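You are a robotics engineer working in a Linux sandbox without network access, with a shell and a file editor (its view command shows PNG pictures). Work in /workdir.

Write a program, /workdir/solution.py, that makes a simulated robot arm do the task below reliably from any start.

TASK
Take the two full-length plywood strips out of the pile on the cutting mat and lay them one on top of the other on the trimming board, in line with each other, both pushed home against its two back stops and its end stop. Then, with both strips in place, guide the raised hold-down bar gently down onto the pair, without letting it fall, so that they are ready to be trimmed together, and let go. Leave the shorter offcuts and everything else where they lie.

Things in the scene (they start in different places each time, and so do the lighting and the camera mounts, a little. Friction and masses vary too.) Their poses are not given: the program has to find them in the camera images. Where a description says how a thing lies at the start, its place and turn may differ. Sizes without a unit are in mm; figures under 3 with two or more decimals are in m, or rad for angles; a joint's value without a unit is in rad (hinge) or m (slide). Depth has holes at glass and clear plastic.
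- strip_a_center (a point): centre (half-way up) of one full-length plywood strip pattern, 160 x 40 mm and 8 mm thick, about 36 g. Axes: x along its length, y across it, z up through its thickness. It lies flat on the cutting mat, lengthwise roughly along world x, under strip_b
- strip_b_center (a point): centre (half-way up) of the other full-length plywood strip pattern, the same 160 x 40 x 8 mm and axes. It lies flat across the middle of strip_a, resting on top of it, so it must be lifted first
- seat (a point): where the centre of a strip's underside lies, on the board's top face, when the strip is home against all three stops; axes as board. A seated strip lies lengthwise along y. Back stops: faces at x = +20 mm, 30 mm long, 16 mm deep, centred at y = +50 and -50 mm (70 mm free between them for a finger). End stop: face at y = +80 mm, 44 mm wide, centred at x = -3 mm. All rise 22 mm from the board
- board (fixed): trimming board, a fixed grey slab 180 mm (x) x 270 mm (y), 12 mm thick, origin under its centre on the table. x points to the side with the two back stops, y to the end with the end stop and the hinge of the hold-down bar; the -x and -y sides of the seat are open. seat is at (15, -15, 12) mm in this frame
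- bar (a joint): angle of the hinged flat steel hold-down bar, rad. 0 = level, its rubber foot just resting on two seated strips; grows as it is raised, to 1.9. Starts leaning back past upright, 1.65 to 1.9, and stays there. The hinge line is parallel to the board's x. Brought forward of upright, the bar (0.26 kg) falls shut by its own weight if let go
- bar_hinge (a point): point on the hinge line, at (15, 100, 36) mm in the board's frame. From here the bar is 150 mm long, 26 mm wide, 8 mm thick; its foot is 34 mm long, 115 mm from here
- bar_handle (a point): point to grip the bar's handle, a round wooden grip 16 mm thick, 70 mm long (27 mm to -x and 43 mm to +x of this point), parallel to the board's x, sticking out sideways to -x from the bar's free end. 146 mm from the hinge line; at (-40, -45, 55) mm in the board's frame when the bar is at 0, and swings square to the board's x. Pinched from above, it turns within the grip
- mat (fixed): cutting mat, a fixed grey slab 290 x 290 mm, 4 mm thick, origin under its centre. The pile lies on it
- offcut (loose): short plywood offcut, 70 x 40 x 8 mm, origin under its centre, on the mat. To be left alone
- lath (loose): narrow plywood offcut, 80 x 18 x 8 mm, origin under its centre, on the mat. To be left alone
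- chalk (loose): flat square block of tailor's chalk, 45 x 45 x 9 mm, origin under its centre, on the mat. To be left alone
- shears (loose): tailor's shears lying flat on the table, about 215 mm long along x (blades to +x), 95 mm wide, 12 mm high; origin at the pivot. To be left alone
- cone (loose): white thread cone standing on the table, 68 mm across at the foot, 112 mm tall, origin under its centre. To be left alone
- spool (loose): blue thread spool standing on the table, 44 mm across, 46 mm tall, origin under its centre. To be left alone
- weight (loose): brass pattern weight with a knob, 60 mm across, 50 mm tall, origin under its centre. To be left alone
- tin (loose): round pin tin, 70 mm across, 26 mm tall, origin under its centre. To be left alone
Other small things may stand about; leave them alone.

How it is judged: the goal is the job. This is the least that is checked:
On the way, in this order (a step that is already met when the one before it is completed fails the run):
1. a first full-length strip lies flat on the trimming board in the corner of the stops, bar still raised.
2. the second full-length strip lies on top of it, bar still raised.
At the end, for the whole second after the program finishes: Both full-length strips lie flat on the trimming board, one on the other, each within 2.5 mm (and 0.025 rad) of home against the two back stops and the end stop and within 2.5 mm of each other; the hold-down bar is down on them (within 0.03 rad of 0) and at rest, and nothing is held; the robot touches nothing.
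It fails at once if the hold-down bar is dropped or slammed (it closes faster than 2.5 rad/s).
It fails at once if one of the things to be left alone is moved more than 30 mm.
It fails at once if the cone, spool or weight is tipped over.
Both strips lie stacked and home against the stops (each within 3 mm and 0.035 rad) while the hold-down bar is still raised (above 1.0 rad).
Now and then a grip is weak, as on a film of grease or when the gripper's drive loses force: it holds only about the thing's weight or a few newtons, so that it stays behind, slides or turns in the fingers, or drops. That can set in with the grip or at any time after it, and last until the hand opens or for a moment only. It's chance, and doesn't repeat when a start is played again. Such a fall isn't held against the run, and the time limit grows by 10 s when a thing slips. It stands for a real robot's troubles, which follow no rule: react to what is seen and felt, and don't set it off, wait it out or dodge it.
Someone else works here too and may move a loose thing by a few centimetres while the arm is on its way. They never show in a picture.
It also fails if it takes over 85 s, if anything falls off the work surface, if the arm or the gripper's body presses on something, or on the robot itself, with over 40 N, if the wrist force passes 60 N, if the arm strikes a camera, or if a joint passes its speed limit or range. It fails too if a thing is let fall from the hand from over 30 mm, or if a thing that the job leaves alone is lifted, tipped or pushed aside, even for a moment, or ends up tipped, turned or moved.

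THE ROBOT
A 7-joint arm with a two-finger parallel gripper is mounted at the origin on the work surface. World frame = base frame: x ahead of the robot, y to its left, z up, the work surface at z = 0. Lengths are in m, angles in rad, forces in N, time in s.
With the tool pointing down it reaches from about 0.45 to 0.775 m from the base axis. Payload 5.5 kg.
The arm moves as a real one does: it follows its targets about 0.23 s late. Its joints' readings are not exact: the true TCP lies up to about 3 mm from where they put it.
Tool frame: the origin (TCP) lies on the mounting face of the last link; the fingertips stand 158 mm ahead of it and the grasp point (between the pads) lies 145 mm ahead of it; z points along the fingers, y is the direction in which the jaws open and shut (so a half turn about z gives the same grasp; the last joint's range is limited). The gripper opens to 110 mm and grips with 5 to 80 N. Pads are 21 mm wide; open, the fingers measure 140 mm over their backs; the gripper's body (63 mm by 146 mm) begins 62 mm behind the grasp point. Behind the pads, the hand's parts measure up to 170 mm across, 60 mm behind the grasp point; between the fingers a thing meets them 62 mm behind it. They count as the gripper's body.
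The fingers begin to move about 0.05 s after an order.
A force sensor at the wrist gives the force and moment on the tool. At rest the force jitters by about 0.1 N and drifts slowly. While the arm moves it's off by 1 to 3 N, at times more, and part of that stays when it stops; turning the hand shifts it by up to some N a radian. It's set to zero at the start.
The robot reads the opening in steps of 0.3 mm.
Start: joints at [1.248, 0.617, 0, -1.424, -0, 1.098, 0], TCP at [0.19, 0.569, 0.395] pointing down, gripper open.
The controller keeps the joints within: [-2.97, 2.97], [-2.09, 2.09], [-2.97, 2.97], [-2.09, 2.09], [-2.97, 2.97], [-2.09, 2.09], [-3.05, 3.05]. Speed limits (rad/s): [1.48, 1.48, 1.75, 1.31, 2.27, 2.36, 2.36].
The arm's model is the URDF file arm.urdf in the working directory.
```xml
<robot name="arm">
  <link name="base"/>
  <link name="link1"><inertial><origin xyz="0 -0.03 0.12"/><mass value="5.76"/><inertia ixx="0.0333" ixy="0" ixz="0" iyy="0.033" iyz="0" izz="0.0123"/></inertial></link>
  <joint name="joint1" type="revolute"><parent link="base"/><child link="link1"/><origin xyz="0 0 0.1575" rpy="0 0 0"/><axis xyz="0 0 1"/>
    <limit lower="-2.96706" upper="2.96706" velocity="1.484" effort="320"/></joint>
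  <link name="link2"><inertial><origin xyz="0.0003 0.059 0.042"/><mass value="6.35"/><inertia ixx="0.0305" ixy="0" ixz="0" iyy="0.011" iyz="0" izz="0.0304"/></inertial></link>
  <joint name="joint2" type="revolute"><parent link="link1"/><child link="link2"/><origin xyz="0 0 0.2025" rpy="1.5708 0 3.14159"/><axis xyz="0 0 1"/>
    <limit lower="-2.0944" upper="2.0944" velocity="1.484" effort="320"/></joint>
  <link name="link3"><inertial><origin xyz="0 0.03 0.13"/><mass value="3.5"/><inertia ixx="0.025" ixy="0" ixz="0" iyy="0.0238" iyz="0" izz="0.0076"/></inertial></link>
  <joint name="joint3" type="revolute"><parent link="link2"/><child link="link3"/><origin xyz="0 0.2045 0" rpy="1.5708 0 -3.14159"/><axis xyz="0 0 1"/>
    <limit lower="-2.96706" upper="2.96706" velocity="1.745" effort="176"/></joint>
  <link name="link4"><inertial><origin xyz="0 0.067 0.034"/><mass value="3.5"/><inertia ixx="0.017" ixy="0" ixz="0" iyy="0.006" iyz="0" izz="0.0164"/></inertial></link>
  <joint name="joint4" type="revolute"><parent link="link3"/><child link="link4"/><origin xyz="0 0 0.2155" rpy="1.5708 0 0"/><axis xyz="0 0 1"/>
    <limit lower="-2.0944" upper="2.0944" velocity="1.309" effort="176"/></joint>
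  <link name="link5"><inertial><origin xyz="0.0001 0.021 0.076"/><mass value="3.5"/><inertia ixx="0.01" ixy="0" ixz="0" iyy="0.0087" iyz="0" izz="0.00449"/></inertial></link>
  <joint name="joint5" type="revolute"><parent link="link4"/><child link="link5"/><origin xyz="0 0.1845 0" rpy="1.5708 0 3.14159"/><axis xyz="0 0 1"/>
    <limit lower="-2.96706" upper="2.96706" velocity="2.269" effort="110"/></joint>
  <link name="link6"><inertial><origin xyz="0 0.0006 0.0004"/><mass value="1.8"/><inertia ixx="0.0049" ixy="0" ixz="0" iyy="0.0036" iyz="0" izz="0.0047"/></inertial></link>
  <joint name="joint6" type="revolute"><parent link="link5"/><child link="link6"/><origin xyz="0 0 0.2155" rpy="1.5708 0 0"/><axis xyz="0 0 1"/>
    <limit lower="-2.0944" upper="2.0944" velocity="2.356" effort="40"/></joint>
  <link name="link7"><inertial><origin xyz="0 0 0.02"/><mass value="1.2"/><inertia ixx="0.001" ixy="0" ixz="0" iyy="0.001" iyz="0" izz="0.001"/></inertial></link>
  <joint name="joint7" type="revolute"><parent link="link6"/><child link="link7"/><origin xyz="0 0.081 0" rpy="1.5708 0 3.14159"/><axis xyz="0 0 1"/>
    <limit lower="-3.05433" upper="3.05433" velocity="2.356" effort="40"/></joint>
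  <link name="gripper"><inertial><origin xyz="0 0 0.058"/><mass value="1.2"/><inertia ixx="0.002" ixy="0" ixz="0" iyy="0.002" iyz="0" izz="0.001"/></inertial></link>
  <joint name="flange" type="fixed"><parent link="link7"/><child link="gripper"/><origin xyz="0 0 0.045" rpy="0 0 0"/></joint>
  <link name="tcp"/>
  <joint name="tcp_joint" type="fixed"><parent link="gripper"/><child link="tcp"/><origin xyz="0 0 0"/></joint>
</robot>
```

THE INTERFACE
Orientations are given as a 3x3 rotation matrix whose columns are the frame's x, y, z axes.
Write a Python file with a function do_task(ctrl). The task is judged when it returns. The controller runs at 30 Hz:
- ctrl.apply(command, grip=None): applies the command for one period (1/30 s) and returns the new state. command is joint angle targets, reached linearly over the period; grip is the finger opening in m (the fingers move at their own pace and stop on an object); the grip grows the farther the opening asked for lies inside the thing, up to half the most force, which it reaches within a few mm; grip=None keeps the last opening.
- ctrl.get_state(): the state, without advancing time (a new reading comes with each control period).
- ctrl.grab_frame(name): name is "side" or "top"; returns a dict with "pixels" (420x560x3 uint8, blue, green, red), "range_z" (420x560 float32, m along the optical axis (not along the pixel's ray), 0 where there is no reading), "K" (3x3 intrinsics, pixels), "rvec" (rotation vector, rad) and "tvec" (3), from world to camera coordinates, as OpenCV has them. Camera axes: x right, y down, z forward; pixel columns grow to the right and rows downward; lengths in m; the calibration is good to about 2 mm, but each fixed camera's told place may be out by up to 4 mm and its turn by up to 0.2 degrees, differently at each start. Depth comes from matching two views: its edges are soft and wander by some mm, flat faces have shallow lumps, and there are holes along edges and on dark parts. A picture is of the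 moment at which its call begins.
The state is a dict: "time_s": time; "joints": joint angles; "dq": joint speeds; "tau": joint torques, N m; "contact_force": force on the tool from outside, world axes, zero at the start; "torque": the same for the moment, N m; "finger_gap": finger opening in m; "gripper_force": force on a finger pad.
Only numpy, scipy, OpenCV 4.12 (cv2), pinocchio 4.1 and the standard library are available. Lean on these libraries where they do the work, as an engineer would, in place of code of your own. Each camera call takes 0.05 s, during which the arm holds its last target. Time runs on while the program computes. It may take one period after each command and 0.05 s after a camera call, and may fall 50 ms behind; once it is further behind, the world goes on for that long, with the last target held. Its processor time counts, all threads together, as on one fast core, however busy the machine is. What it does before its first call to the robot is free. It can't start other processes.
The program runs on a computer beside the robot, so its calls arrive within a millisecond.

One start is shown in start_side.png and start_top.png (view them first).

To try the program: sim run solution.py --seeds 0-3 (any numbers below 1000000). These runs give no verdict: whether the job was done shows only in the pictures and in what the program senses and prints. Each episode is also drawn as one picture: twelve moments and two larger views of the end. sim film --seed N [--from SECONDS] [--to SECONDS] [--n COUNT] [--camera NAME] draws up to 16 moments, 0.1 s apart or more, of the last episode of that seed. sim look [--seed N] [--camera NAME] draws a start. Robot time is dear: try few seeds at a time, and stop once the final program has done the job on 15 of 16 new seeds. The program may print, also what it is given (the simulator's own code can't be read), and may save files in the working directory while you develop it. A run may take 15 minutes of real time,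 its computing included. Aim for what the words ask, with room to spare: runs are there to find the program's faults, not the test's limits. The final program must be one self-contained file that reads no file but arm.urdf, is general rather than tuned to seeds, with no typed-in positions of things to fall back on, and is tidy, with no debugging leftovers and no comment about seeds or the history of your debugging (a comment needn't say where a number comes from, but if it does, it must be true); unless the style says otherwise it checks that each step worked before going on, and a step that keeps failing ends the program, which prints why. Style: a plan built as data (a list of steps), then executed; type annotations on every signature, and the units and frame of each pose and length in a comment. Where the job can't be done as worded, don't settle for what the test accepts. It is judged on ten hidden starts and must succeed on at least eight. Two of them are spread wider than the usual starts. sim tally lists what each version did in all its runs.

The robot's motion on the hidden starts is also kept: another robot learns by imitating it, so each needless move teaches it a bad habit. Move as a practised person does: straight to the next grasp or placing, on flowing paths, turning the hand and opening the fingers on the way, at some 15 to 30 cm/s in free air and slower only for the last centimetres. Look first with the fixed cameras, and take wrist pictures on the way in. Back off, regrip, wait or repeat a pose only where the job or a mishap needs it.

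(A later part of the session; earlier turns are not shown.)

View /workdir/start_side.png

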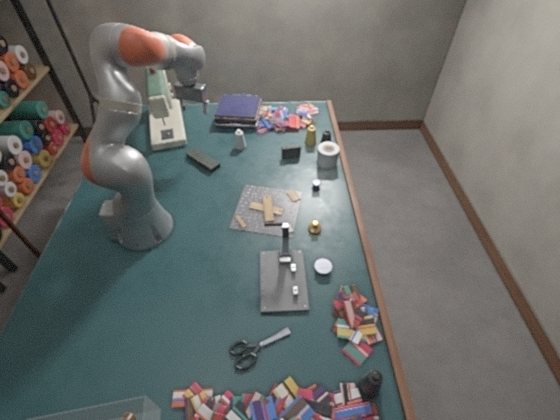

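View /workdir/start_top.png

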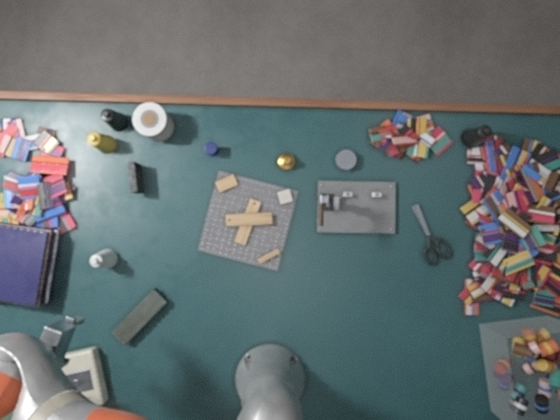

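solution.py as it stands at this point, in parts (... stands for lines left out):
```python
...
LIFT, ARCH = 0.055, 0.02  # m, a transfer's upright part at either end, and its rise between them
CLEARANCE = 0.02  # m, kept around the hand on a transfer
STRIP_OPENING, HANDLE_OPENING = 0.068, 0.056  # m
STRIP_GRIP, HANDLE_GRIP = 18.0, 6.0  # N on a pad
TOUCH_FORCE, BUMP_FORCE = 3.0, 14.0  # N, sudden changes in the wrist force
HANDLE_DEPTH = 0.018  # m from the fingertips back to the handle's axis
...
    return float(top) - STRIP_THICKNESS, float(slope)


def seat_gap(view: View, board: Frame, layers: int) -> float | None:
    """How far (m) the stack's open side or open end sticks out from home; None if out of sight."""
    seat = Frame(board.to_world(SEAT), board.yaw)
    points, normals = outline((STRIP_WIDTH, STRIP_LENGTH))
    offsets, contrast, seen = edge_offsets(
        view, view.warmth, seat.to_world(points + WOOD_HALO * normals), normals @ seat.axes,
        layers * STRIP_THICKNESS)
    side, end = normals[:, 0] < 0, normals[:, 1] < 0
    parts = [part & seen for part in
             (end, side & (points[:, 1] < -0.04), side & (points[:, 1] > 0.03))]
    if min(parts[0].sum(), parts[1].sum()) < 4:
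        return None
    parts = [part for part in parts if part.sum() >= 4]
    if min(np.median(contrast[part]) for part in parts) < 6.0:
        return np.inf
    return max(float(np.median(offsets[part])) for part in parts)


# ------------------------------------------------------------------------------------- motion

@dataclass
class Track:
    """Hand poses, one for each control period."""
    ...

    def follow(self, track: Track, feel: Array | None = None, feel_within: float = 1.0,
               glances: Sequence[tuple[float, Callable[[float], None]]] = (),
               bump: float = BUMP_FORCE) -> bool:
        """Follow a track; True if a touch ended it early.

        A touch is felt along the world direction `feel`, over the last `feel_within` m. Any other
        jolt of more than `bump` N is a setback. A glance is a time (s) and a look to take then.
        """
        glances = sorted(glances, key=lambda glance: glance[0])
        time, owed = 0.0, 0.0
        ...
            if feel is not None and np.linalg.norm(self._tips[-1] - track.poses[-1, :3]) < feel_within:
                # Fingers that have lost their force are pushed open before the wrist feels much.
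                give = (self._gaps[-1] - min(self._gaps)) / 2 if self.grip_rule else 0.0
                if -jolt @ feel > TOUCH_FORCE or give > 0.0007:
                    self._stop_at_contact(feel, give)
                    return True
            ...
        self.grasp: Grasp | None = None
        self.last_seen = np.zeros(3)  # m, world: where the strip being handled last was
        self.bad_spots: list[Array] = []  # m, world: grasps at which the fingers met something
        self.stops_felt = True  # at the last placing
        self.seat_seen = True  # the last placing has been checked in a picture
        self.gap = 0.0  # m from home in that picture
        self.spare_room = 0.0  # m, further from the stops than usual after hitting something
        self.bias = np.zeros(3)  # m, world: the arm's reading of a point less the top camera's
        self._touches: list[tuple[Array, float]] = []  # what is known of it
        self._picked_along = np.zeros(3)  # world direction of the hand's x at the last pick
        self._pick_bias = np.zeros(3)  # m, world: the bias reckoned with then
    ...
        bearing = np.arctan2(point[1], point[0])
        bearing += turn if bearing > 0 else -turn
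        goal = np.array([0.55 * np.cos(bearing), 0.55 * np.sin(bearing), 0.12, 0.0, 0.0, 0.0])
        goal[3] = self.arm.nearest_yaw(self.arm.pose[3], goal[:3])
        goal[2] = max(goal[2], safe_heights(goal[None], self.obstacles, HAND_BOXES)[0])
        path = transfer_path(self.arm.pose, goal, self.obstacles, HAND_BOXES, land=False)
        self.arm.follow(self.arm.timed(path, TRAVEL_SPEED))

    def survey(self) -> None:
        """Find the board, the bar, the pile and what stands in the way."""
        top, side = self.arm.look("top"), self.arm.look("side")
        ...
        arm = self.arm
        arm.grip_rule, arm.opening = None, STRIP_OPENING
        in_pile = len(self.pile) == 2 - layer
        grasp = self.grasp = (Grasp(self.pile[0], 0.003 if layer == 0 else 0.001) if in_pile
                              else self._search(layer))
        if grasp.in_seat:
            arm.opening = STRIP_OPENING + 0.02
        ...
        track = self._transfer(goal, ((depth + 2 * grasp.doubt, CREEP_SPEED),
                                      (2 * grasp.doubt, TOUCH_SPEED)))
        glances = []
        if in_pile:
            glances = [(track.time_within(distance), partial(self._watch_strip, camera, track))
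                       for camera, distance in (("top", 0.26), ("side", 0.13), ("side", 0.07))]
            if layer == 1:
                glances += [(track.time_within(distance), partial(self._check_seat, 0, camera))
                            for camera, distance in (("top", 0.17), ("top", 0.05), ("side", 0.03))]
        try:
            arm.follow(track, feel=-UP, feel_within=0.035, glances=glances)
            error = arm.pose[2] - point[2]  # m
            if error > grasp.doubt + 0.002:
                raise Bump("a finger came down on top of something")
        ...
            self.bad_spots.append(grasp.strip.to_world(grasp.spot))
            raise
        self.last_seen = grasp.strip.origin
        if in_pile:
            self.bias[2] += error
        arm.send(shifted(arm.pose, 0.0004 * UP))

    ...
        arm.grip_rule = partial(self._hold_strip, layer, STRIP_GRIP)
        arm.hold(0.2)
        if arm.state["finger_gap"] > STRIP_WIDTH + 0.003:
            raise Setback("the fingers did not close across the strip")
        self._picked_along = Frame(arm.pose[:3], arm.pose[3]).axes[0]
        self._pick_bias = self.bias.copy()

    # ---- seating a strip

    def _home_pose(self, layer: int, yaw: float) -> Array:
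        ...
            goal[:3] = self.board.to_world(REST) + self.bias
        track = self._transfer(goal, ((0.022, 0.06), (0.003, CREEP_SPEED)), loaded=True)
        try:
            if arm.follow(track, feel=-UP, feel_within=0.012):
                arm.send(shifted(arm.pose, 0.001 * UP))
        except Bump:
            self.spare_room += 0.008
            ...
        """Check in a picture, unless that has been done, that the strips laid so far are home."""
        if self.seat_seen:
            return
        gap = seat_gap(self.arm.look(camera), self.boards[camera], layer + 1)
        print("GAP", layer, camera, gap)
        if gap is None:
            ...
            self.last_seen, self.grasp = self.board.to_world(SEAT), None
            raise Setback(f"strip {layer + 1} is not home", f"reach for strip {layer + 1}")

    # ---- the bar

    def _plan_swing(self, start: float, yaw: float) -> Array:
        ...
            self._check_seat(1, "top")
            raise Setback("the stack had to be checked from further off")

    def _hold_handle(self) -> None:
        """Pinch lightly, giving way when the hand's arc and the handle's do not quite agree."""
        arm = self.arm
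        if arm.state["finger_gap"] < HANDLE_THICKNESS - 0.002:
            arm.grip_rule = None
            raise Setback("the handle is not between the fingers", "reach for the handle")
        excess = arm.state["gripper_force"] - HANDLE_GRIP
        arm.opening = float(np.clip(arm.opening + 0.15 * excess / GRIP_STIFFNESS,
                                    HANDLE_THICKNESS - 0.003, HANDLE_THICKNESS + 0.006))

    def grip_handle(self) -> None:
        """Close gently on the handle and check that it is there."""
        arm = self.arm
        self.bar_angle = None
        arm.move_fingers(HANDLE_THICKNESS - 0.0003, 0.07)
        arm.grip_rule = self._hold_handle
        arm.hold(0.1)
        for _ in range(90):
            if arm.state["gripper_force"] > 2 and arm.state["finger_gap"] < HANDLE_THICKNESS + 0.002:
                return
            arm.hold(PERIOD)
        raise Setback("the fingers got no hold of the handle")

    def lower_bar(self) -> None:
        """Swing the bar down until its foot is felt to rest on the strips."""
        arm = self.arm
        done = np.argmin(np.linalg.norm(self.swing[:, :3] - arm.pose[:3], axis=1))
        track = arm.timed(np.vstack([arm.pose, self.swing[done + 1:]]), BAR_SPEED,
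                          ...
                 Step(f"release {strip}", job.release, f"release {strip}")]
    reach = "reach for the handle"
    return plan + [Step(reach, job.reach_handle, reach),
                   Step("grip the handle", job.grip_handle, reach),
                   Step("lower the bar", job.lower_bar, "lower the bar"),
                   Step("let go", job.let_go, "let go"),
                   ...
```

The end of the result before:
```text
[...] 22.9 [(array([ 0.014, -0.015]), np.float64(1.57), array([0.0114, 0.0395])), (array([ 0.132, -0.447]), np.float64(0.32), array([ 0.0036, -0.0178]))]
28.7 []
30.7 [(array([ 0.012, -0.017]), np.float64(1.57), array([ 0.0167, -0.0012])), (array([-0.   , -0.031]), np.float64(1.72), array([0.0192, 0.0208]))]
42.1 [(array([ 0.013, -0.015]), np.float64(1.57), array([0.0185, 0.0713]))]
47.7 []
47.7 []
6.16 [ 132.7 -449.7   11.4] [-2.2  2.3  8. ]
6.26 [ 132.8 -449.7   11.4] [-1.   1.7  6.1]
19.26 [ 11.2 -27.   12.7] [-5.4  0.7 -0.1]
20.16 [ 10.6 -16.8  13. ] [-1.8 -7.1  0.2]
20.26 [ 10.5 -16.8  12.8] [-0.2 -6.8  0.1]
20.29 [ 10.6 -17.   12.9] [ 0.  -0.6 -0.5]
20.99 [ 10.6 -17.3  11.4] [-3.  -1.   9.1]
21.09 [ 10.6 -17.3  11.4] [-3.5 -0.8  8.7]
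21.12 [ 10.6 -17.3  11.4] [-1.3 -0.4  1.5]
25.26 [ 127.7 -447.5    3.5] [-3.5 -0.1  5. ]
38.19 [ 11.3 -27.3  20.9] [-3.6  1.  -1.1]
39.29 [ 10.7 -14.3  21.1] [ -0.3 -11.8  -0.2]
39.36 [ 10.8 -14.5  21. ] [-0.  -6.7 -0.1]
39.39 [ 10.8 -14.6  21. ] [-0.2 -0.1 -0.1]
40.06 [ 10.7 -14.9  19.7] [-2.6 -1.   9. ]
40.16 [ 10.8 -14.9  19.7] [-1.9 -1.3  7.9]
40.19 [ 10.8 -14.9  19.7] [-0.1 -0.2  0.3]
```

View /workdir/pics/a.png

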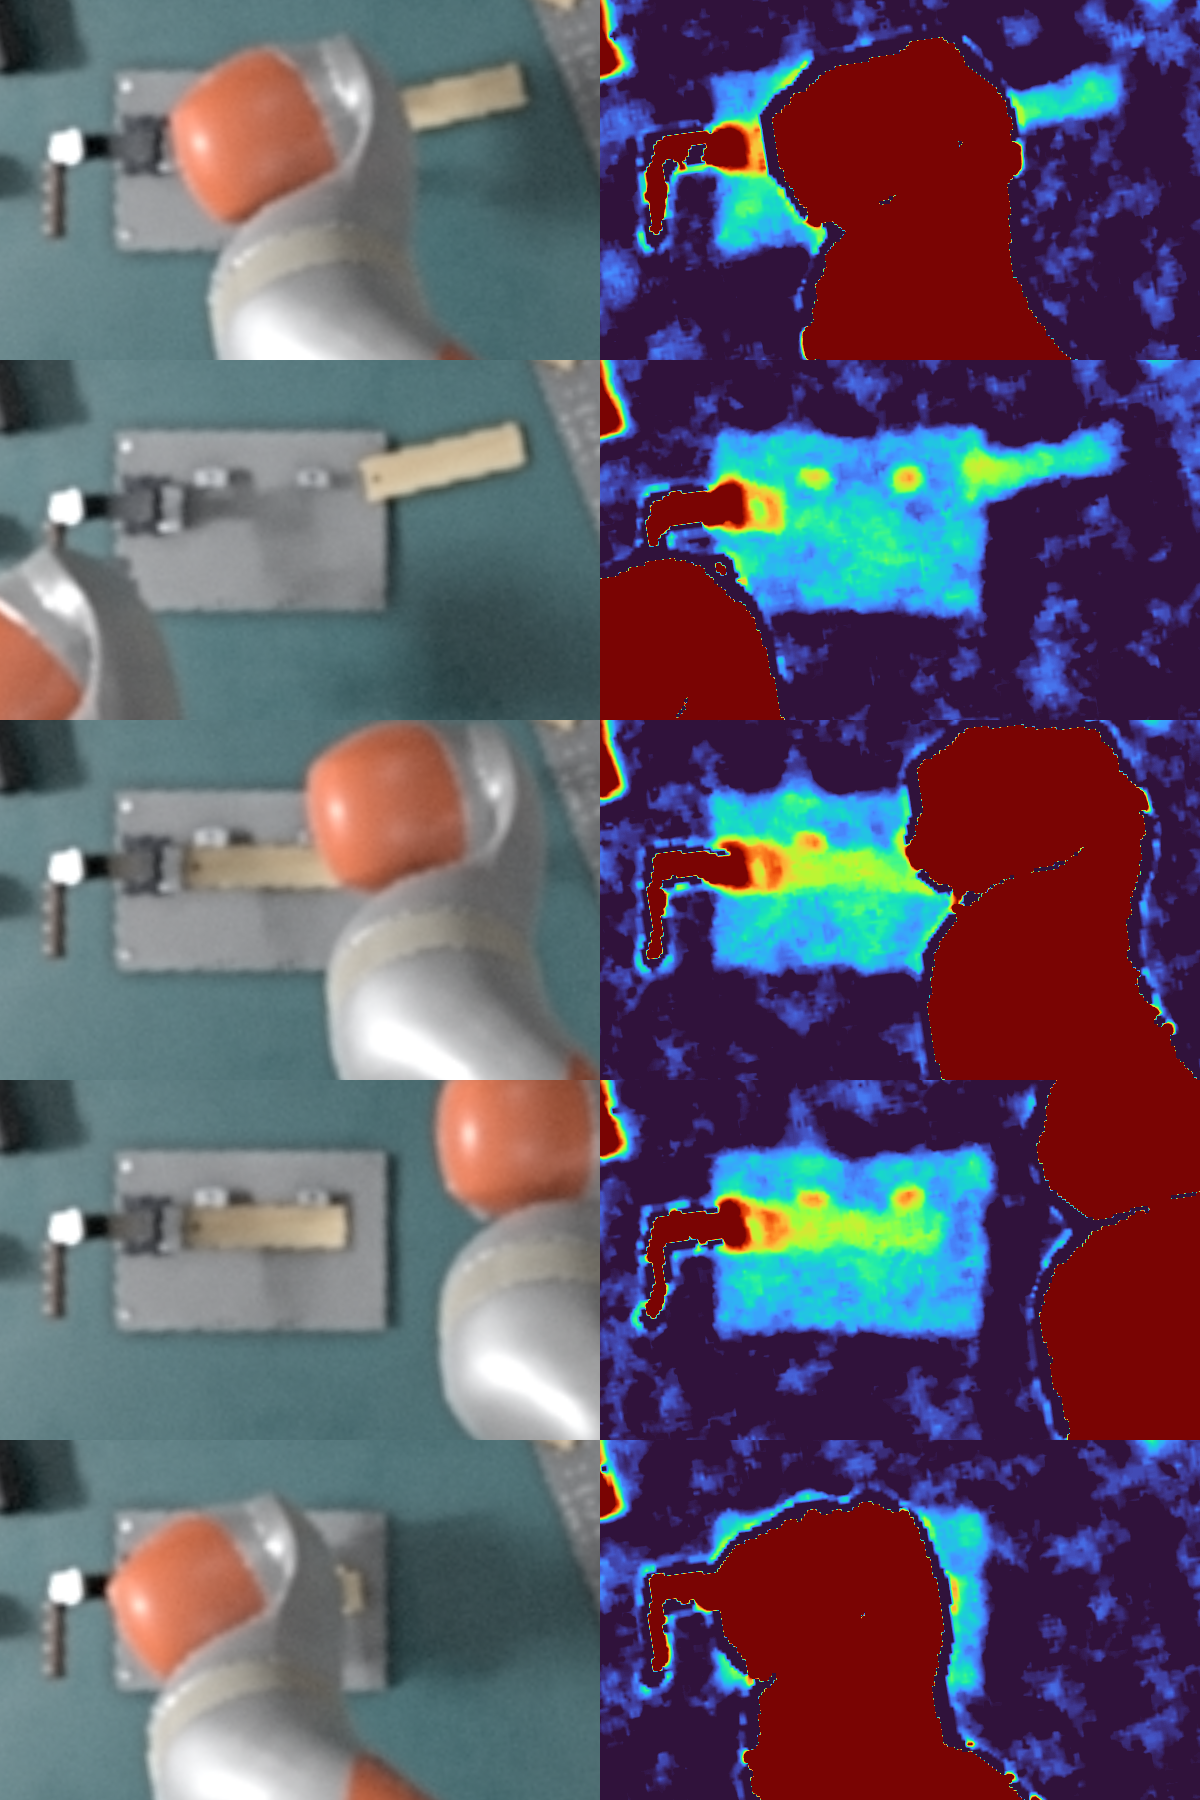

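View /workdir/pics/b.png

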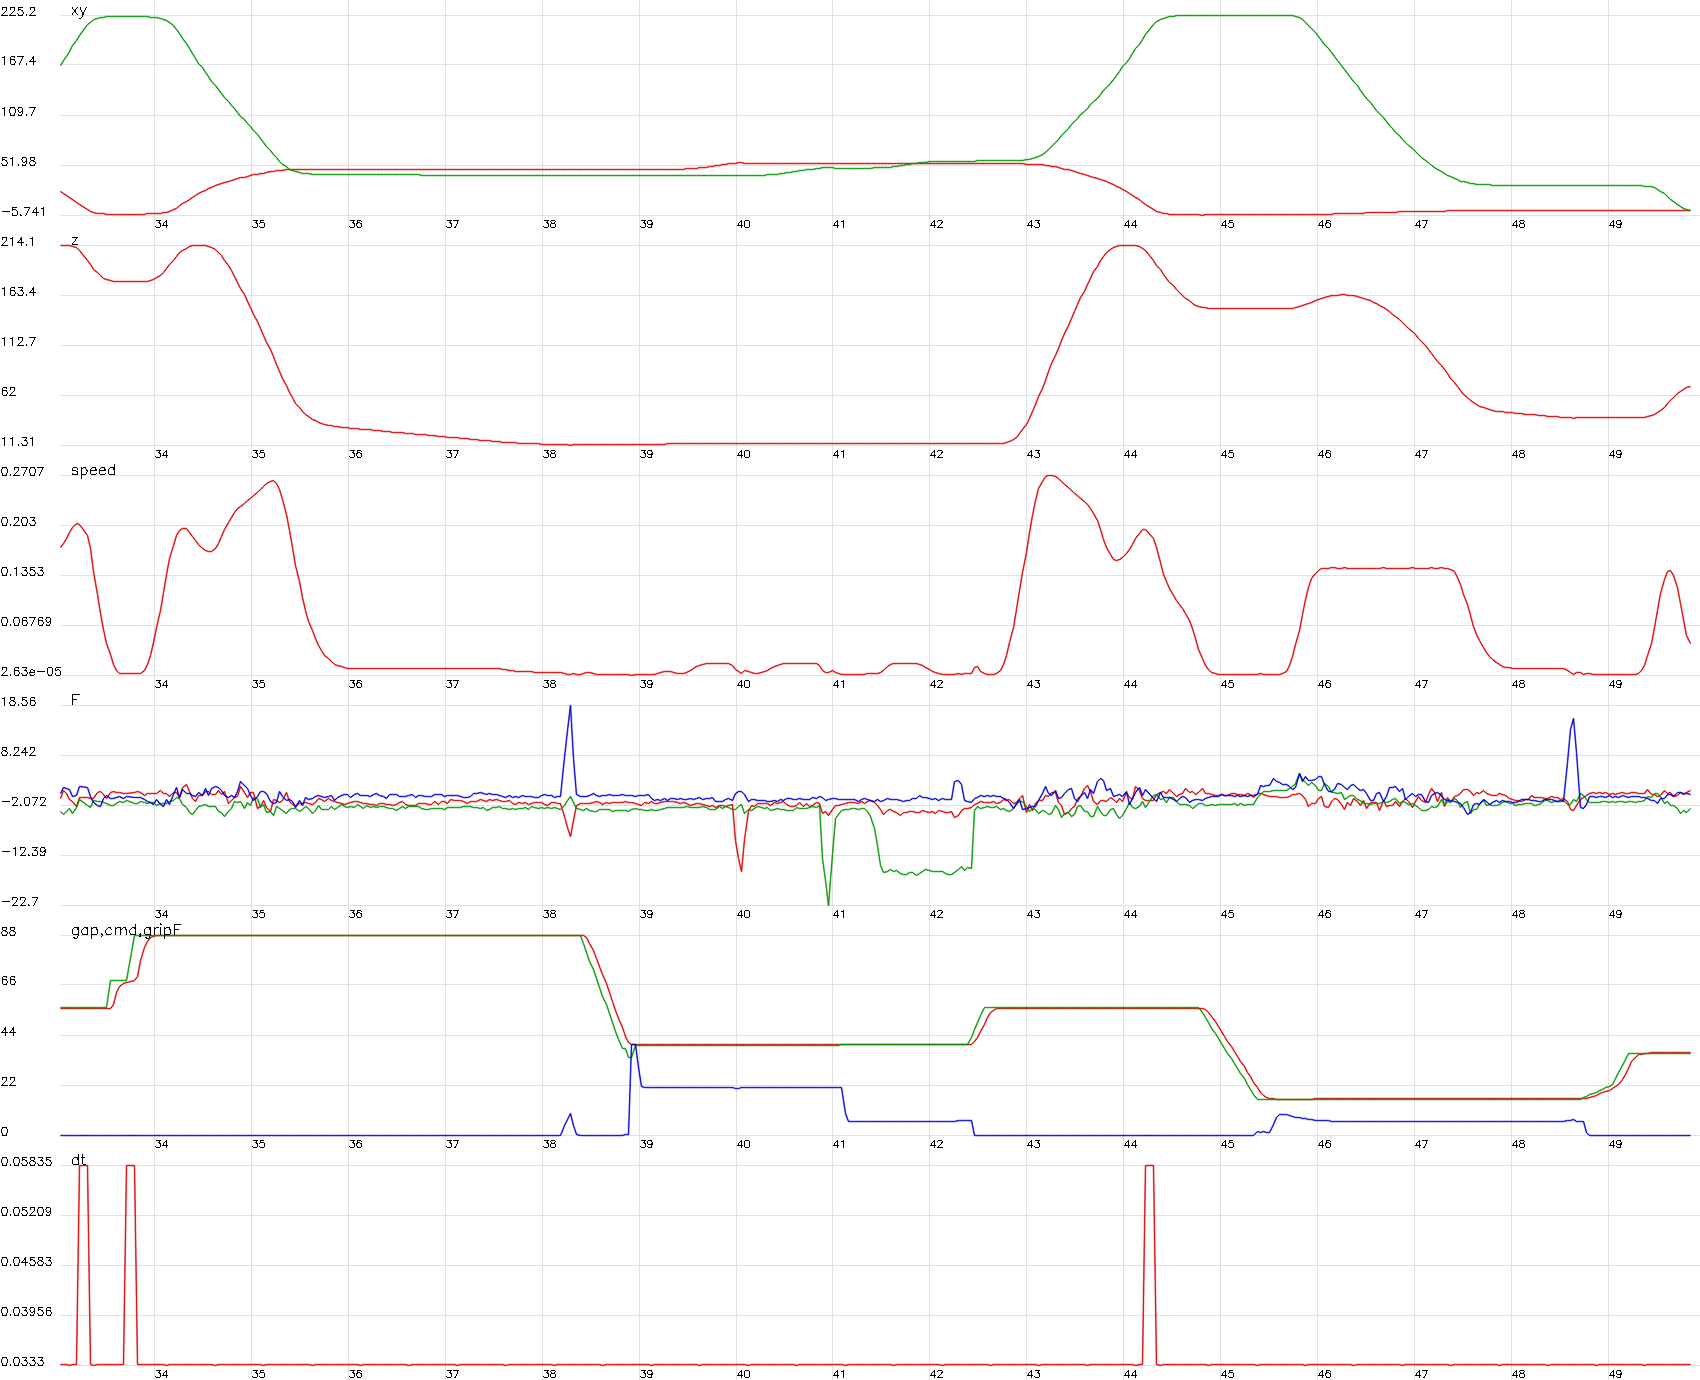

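```bash
cd /workdir; python3 - <<'E'
s=open('solution.py').read()
def rep(a,b,new):
    global s
    i=s.index(a); j=s.index(b,i); s=s[:i]+new+s[j:]
def sub(a,b):
    global s
    assert s.count(a)==1,(a,s.count(a)); s=s.replace(a,b)
sub('STRIP_GRIP, HANDLE_GRIP = 18.0, 6.0','STRIP_GRIP, HANDLE_GRIP = 15.0, 6.0')
rep('def seat_gap','# ------------------------------------------------------------------------------------- motion','''def seat_gap(view: View, board: Frame, layers: int) -> float | None:
    """How far (m) the stack sticks out from its home outline; None if that cannot be seen."""
    seat = Frame(board.to_world(SEAT), board.yaw)
    points, normals = outline((STRIP_WIDTH, STRIP_LENGTH))
    offsets, contrast, seen = edge_offsets(
        view, view.warmth, seat.to_world(points + WOOD_HALO * normals), normals @ seat.axes,
        layers * STRIP_THICKNESS)
    low, high = points[:, 1] < -0.04, points[:, 1] > 0.03
    open_end, open_side = normals[:, 1] < 0, normals[:, 0] < 0
    needed = [open_end & seen, open_side & low & seen]
    if any(part.sum() < 4 for part in needed):
        return None
    edge = contrast > 6.0
    if any(edge[part].mean() < 0.5 for part in needed):
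        return np.inf
    end, back = normals[:, 1] > 0, normals[:, 0] > 0
    others = [part & seen & edge for part in (open_side & high, back & low, back & high, end)]
    return max(float(np.median(offsets[part])) for part in needed + others if part.sum() >= 4)


''')
sub('''               bump: float = BUMP_FORCE) -> bool:''','''               touch: float = TOUCH_FORCE, bump: float = BUMP_FORCE) -> bool:''')
sub('''        A touch is felt along the world direction `feel`, over the last `feel_within` m. Any other
        jolt of more than `bump` N is a setback. A glance is a time (s) and a look to take then.
''','''        A touch is a jolt of `touch` N against the world direction `feel`, over the last
        `feel_within` m. Any other jolt of `bump` N is a setback. A glance is a time (s) and a look
        to take then.
''')
sub('-jolt @ feel > TOUCH_FORCE','-jolt @ feel > touch')
sub('''            if arm.follow(track, feel=-UP, feel_within=0.012):
''','''            # A strip that has turned in the fingers gives way softly, and is pressed level.
            if arm.follow(track, feel=-UP, feel_within=0.012, touch=10.0):
''')
sub('''        self.arm.follow(self.arm.timed(path, TRAVEL_SPEED))

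    def survey''','''        self.arm.follow(self.arm.timed(path, TRAVEL_SPEED))

    def survey''')
sub('''        goal[3] = self.arm.nearest_yaw(self.arm.pose[3], goal[:3])
''','''        if np.linalg.norm(goal[:2] - self.arm.pose[:2]) < 0.02:
            return
        goal[3] = self.arm.nearest_yaw(self.arm.pose[3], goal[:3])
''')
sub('''(Grasp(self.pile[0], 0.003 if layer == 0 else 0.001) if in_pile
                              else self._search(layer))''','''Grasp(self.pile[0], self.doubt) if in_pile else self._search(layer)
        self.mishap = not (in_pile or grasp.in_seat)''')
sub('''            arm.follow(track, feel=-UP, feel_within=0.035, glances=glances)
''','''            touched = arm.follow(track, feel=-UP, feel_within=0.035, glances=glances)
''')
sub('''        if in_pile:
            self.bias[2] += error
''','''        if in_pile and touched:
            self.bias[2], self.doubt = self.bias[2] + error, 0.001
''')
sub('''        self._touches: list''','''        self.doubt = 0.003  # m by which its z may still be wrong
        self._touches: list''')
sub('''        self.stops_felt = True''','''        self.mishap = False  # the strip being handled has fallen or been missed
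        self.stops_felt = True''')
sub('''            raise Setback("the fingers did not close across the strip")
''','''            raise Setback("the fingers did not close across the strip")
        if arm.state["gripper_force"] < STRIP_GRIP / 3:
            self.release()
            raise Setback("the grip is too weak to lift with", f"grip strip {layer + 1}")
''')
rep('        gap = seat_gap(self.arm.look','    # ---- the bar','''        view = self.arm.look(camera)
        gap = seat_gap(view, self.boards[camera], layer + 1)
        print("GAP", layer, camera, gap)
        if gap is None:
            return
        self.gap, self.seat_seen = gap, True
        # The picture is good to about 1.5 mm, so it has the last word only where touch is unsure.
        sure = self.stops_felt and not (self.mishap and layer == 1)
        missing = layer == 1 and not self.stops_felt and not all(
            self._at_seat(strip) for strip in find_strips(view, BOARD_THICKNESS))
        if missing or gap > (0.0027 if sure else 0.0015):
            self.last_seen, self.grasp = self.board.to_world(SEAT), None
            raise Setback(f"strip {layer + 1} is not home", f"reach for strip {layer + 1}")

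''')
rep('    def _hold_handle','    def lower_bar','''    def _hold_handle(self) -> None:
        """Pinch lightly, giving way when the hand's arc and the handle's do not quite agree."""
        arm = self.arm
        force, tightest = arm.state["gripper_force"], HANDLE_THICKNESS - 0.001  # N, m
        if force < 0.1 and arm.state["finger_gap"] < tightest + 0.0004:
            arm.grip_rule = None
            raise Setback("the handle is not between the fingers", "reach for the handle")
        opening = arm.opening + 0.15 * (force - HANDLE_GRIP) / GRIP_STIFFNESS if force > 0.1 else 0.0
        arm.opening = float(np.clip(opening, tightest, HANDLE_THICKNESS + 0.006))

    def grip_handle(self) -> None:
        """Close gently on the handle and check that it is held."""
        arm = self.arm
        self.bar_angle = None
        arm.move_fingers(HANDLE_THICKNESS - 0.0003, 0.08)
        arm.hold(0.15)
        arm.grip_rule = self._hold_handle
        for _ in range(15):
            if arm.state["gripper_force"] > 3 and arm.state["finger_gap"] < HANDLE_THICKNESS + 0.002:
                return
            arm.hold(PERIOD)
        arm.grip_rule = None
        arm.move_fingers(HANDLE_THICKNESS + 0.014, 0.08)
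        raise Setback("the fingers got no firm hold of the handle")

''')
sub('Step("grip the handle", job.grip_handle, reach)','Step("grip the handle", job.grip_handle, "grip the handle")')
open('solution.py','w').write(s)
E
cat > dev/sweep.py <<'E'
import sys,numpy as np,time
sys.path.insert(0,'.')
import solution as S
rng=np.random.default_rng(0)
class C:
    def get_state(s): return dict(time_s=0,joints=np.array([1.248,.617,0,-1.424,0,1.098,0]),contact_force=np.zeros(3),finger_gap=.11,gripper_force=20)
def clearance(pose,pts,boxes):
    R=S.hand_rotation(pose); l=(pts-pose[:3])@R; best=1
    for hx,hy,z0,z1 in boxes:
        d=np.c_[abs(l[:,0])-hx,abs(l[:,1])-hy,np.maximum(z0+l[:,2],-l[:,2]-z1)]
        best=min(best,np.linalg.norm(np.clip(d,0,None),axis=1).min())
    return best
res={};bad=0
for n in range(150):
    job=S.Job(C()); arm=job.arm; sg=rng.choice([-1,1])
    while True:
        b=np.array([rng.uniform(.39,.66),sg*rng.uniform(.12,.34),0]); m=np.array([rng.uniform(.36,.66),-sg*rng.uniform(.05,.36),0])
        if np.hypot(*m[:2])>.45 and abs(b[1]-m[1])>.33 and np.hypot(b[0]-.04,b[1]-.045)>.43: break
    B=S.Frame(b,rng.uniform(-.35,.35)); job.boards={'top':B}; job.bar_angle=rng.uniform(1.65,1.9); th=job.bar_angle
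    job.obstacles=B.to_world(S.fixture_points(th))
    bar=B.to_world(np.vstack([S.HINGE+S.lattice([-.013,0,.013],np.linspace(-.155,0,30),z).reshape(-1,3)@S.pin.rpy.rpyToMatrix(-th,0,0).T for z in(-.008,.004)]+[S.handle_point(th)+S.lattice(np.linspace(-.027,.068,15),[-.006,0,.006],z).reshape(-1,3) for z in(-.006,.008)]))
    ya=rng.uniform(-.6,.6); job.pile=[S.Frame(m+[0,0,.012],ya+np.pi/2+rng.uniform(-.6,.6)),S.Frame(m+[0,0,.004],ya)]
    name=['']
    def follow(track,feel=None,**k):
        Q=arm.solve_path(track.poses); v=np.abs(np.diff(Q,axis=0))*30; U=Q[1:]+3*np.diff(Q,axis=0)
        o=arm.opening/2
        boxes=[(.035,.085,.073,.16),(.065,.065,.155,.35)]+([(.08,.02,0,.008),(.011,.035,0,.075)] if 'carry' in name[0] else [(.011,o+.015,0,.075)])
        P=track.poses
        if 'handle' in name[0]: P=P[np.linalg.norm(P[:,:2]-P[-1,:2],axis=1)>.008]
        c=min(clearance(p,bar,boxes) for p in P[::2]) if ('reach' in name[0] or 'carry' in name[0]) else 1
        res.setdefault(name[0],[]).append((c,(v/arm._model.velocityLimit).max(),(np.abs(np.diff(U,axis=0))*30/arm._model.velocityLimit).max(),Q[:,5].min(),abs(Q[:,6]).max(),track.times[-1],abs(track.poses[-1,5])))
        arm.pose=track.poses[-1]; arm.joints=Q[-1]; return feel is not None and 'lower' in name[0]
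    arm.follow=follow; arm.send=lambda p,span=0:None
    try:
        for l in (0,1):
            name[0]=f'reach{l}'; job.reach(l); job.pile=job.pile[1:]; job._picked_along=S.Frame(np.zeros(3),arm.pose[3]).axes[0]
            name[0]=f'carry{l}'; job.carry(l); arm.pose=job._home_pose(l,arm.pose[3])
        name[0]='reach handle'; job.reach_handle(); name[0]='lower'; job.lower_bar(); name[0]='letgo'; job.let_go()
    except S.Setback as e: bad+=1; print(name,e,np.round(b,2),round(B.yaw,2),np.round(m,2))
np.set_printoptions(precision=3,suppress=True)
print('bad',bad,' clear, v, vcmd, q6min, q7max, T, lean')
for k,v in res.items(): print(k,np.min(v,0),np.max(v,0))
E
python3 dev/sweep.py
```

```text
['reach handle'] the bar's swing is out of reach [ 0.65 -0.33  0.  ] 0.27 [0.4  0.35 0.  ]
['reach handle'] the bar's swing is out of reach [ 0.4  -0.28  0.  ] 0.01 [0.36 0.28 0.  ]
['reach handle'] the bar's swing is out of reach [0.66 0.32 0.  ] -0.29 [ 0.45 -0.3   0.  ]
['reach handle'] the bar's swing is out of reach [ 0.45 -0.21  0.  ] 0.25 [0.49 0.36 0.  ]
['reach handle'] the bar's swing is out of reach [ 0.39 -0.26  0.  ] -0.17 [0.45 0.24 0.  ]
['reach handle'] the bar's swing is out of reach [ 0.63 -0.31  0.  ] 0.15 [0.52 0.17 0.  ]
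['reach handle'] the bar's swing is out of reach [ 0.64 -0.32  0.  ] 0.25 [0.6  0.17 0.  ]
['reach handle'] the bar's swing is out of reach [ 0.39 -0.21  0.  ] 0.13 [0.49 0.22 0.  ]
bad 8  clear, v, vcmd, q6min, q7max, T, lean
reach0 [0.028 0.303 0.33  0.404 0.138 4.667 0.   ] [0.469 0.684 0.732 0.961 2.672 7.133 0.   ]
carry0 [0.018 0.295 0.347 0.404 1.275 2.7   0.   ] [0.04  0.633 0.825 0.857 2.672 4.733 0.   ]
reach1 [0.022 0.273 0.337 0.389 0.734 4.833 0.   ] [0.081 0.709 0.883 0.872 2.646 6.6   0.   ]
carry1 [0.019 0.28  0.339 0.389 0.687 2.8   0.   ] [0.04  0.704 0.824 0.855 2.653 4.733 0.   ]
reach handle [0.018 0.675 0.724 0.485 0.723 2.167 0.   ] [0.03  0.729 0.827 1.054 2.423 2.3   0.   ]
lower [1.    0.249 0.286 0.471 0.566 3.7   0.   ] [1.    0.718 0.984 1.085 1.203 4.    0.32 ]
letgo [1.    0.111 0.146 0.511 0.44  0.667 0.   ] [1.    0.448 0.571 1.625 1.203 0.667 0.32 ]
```

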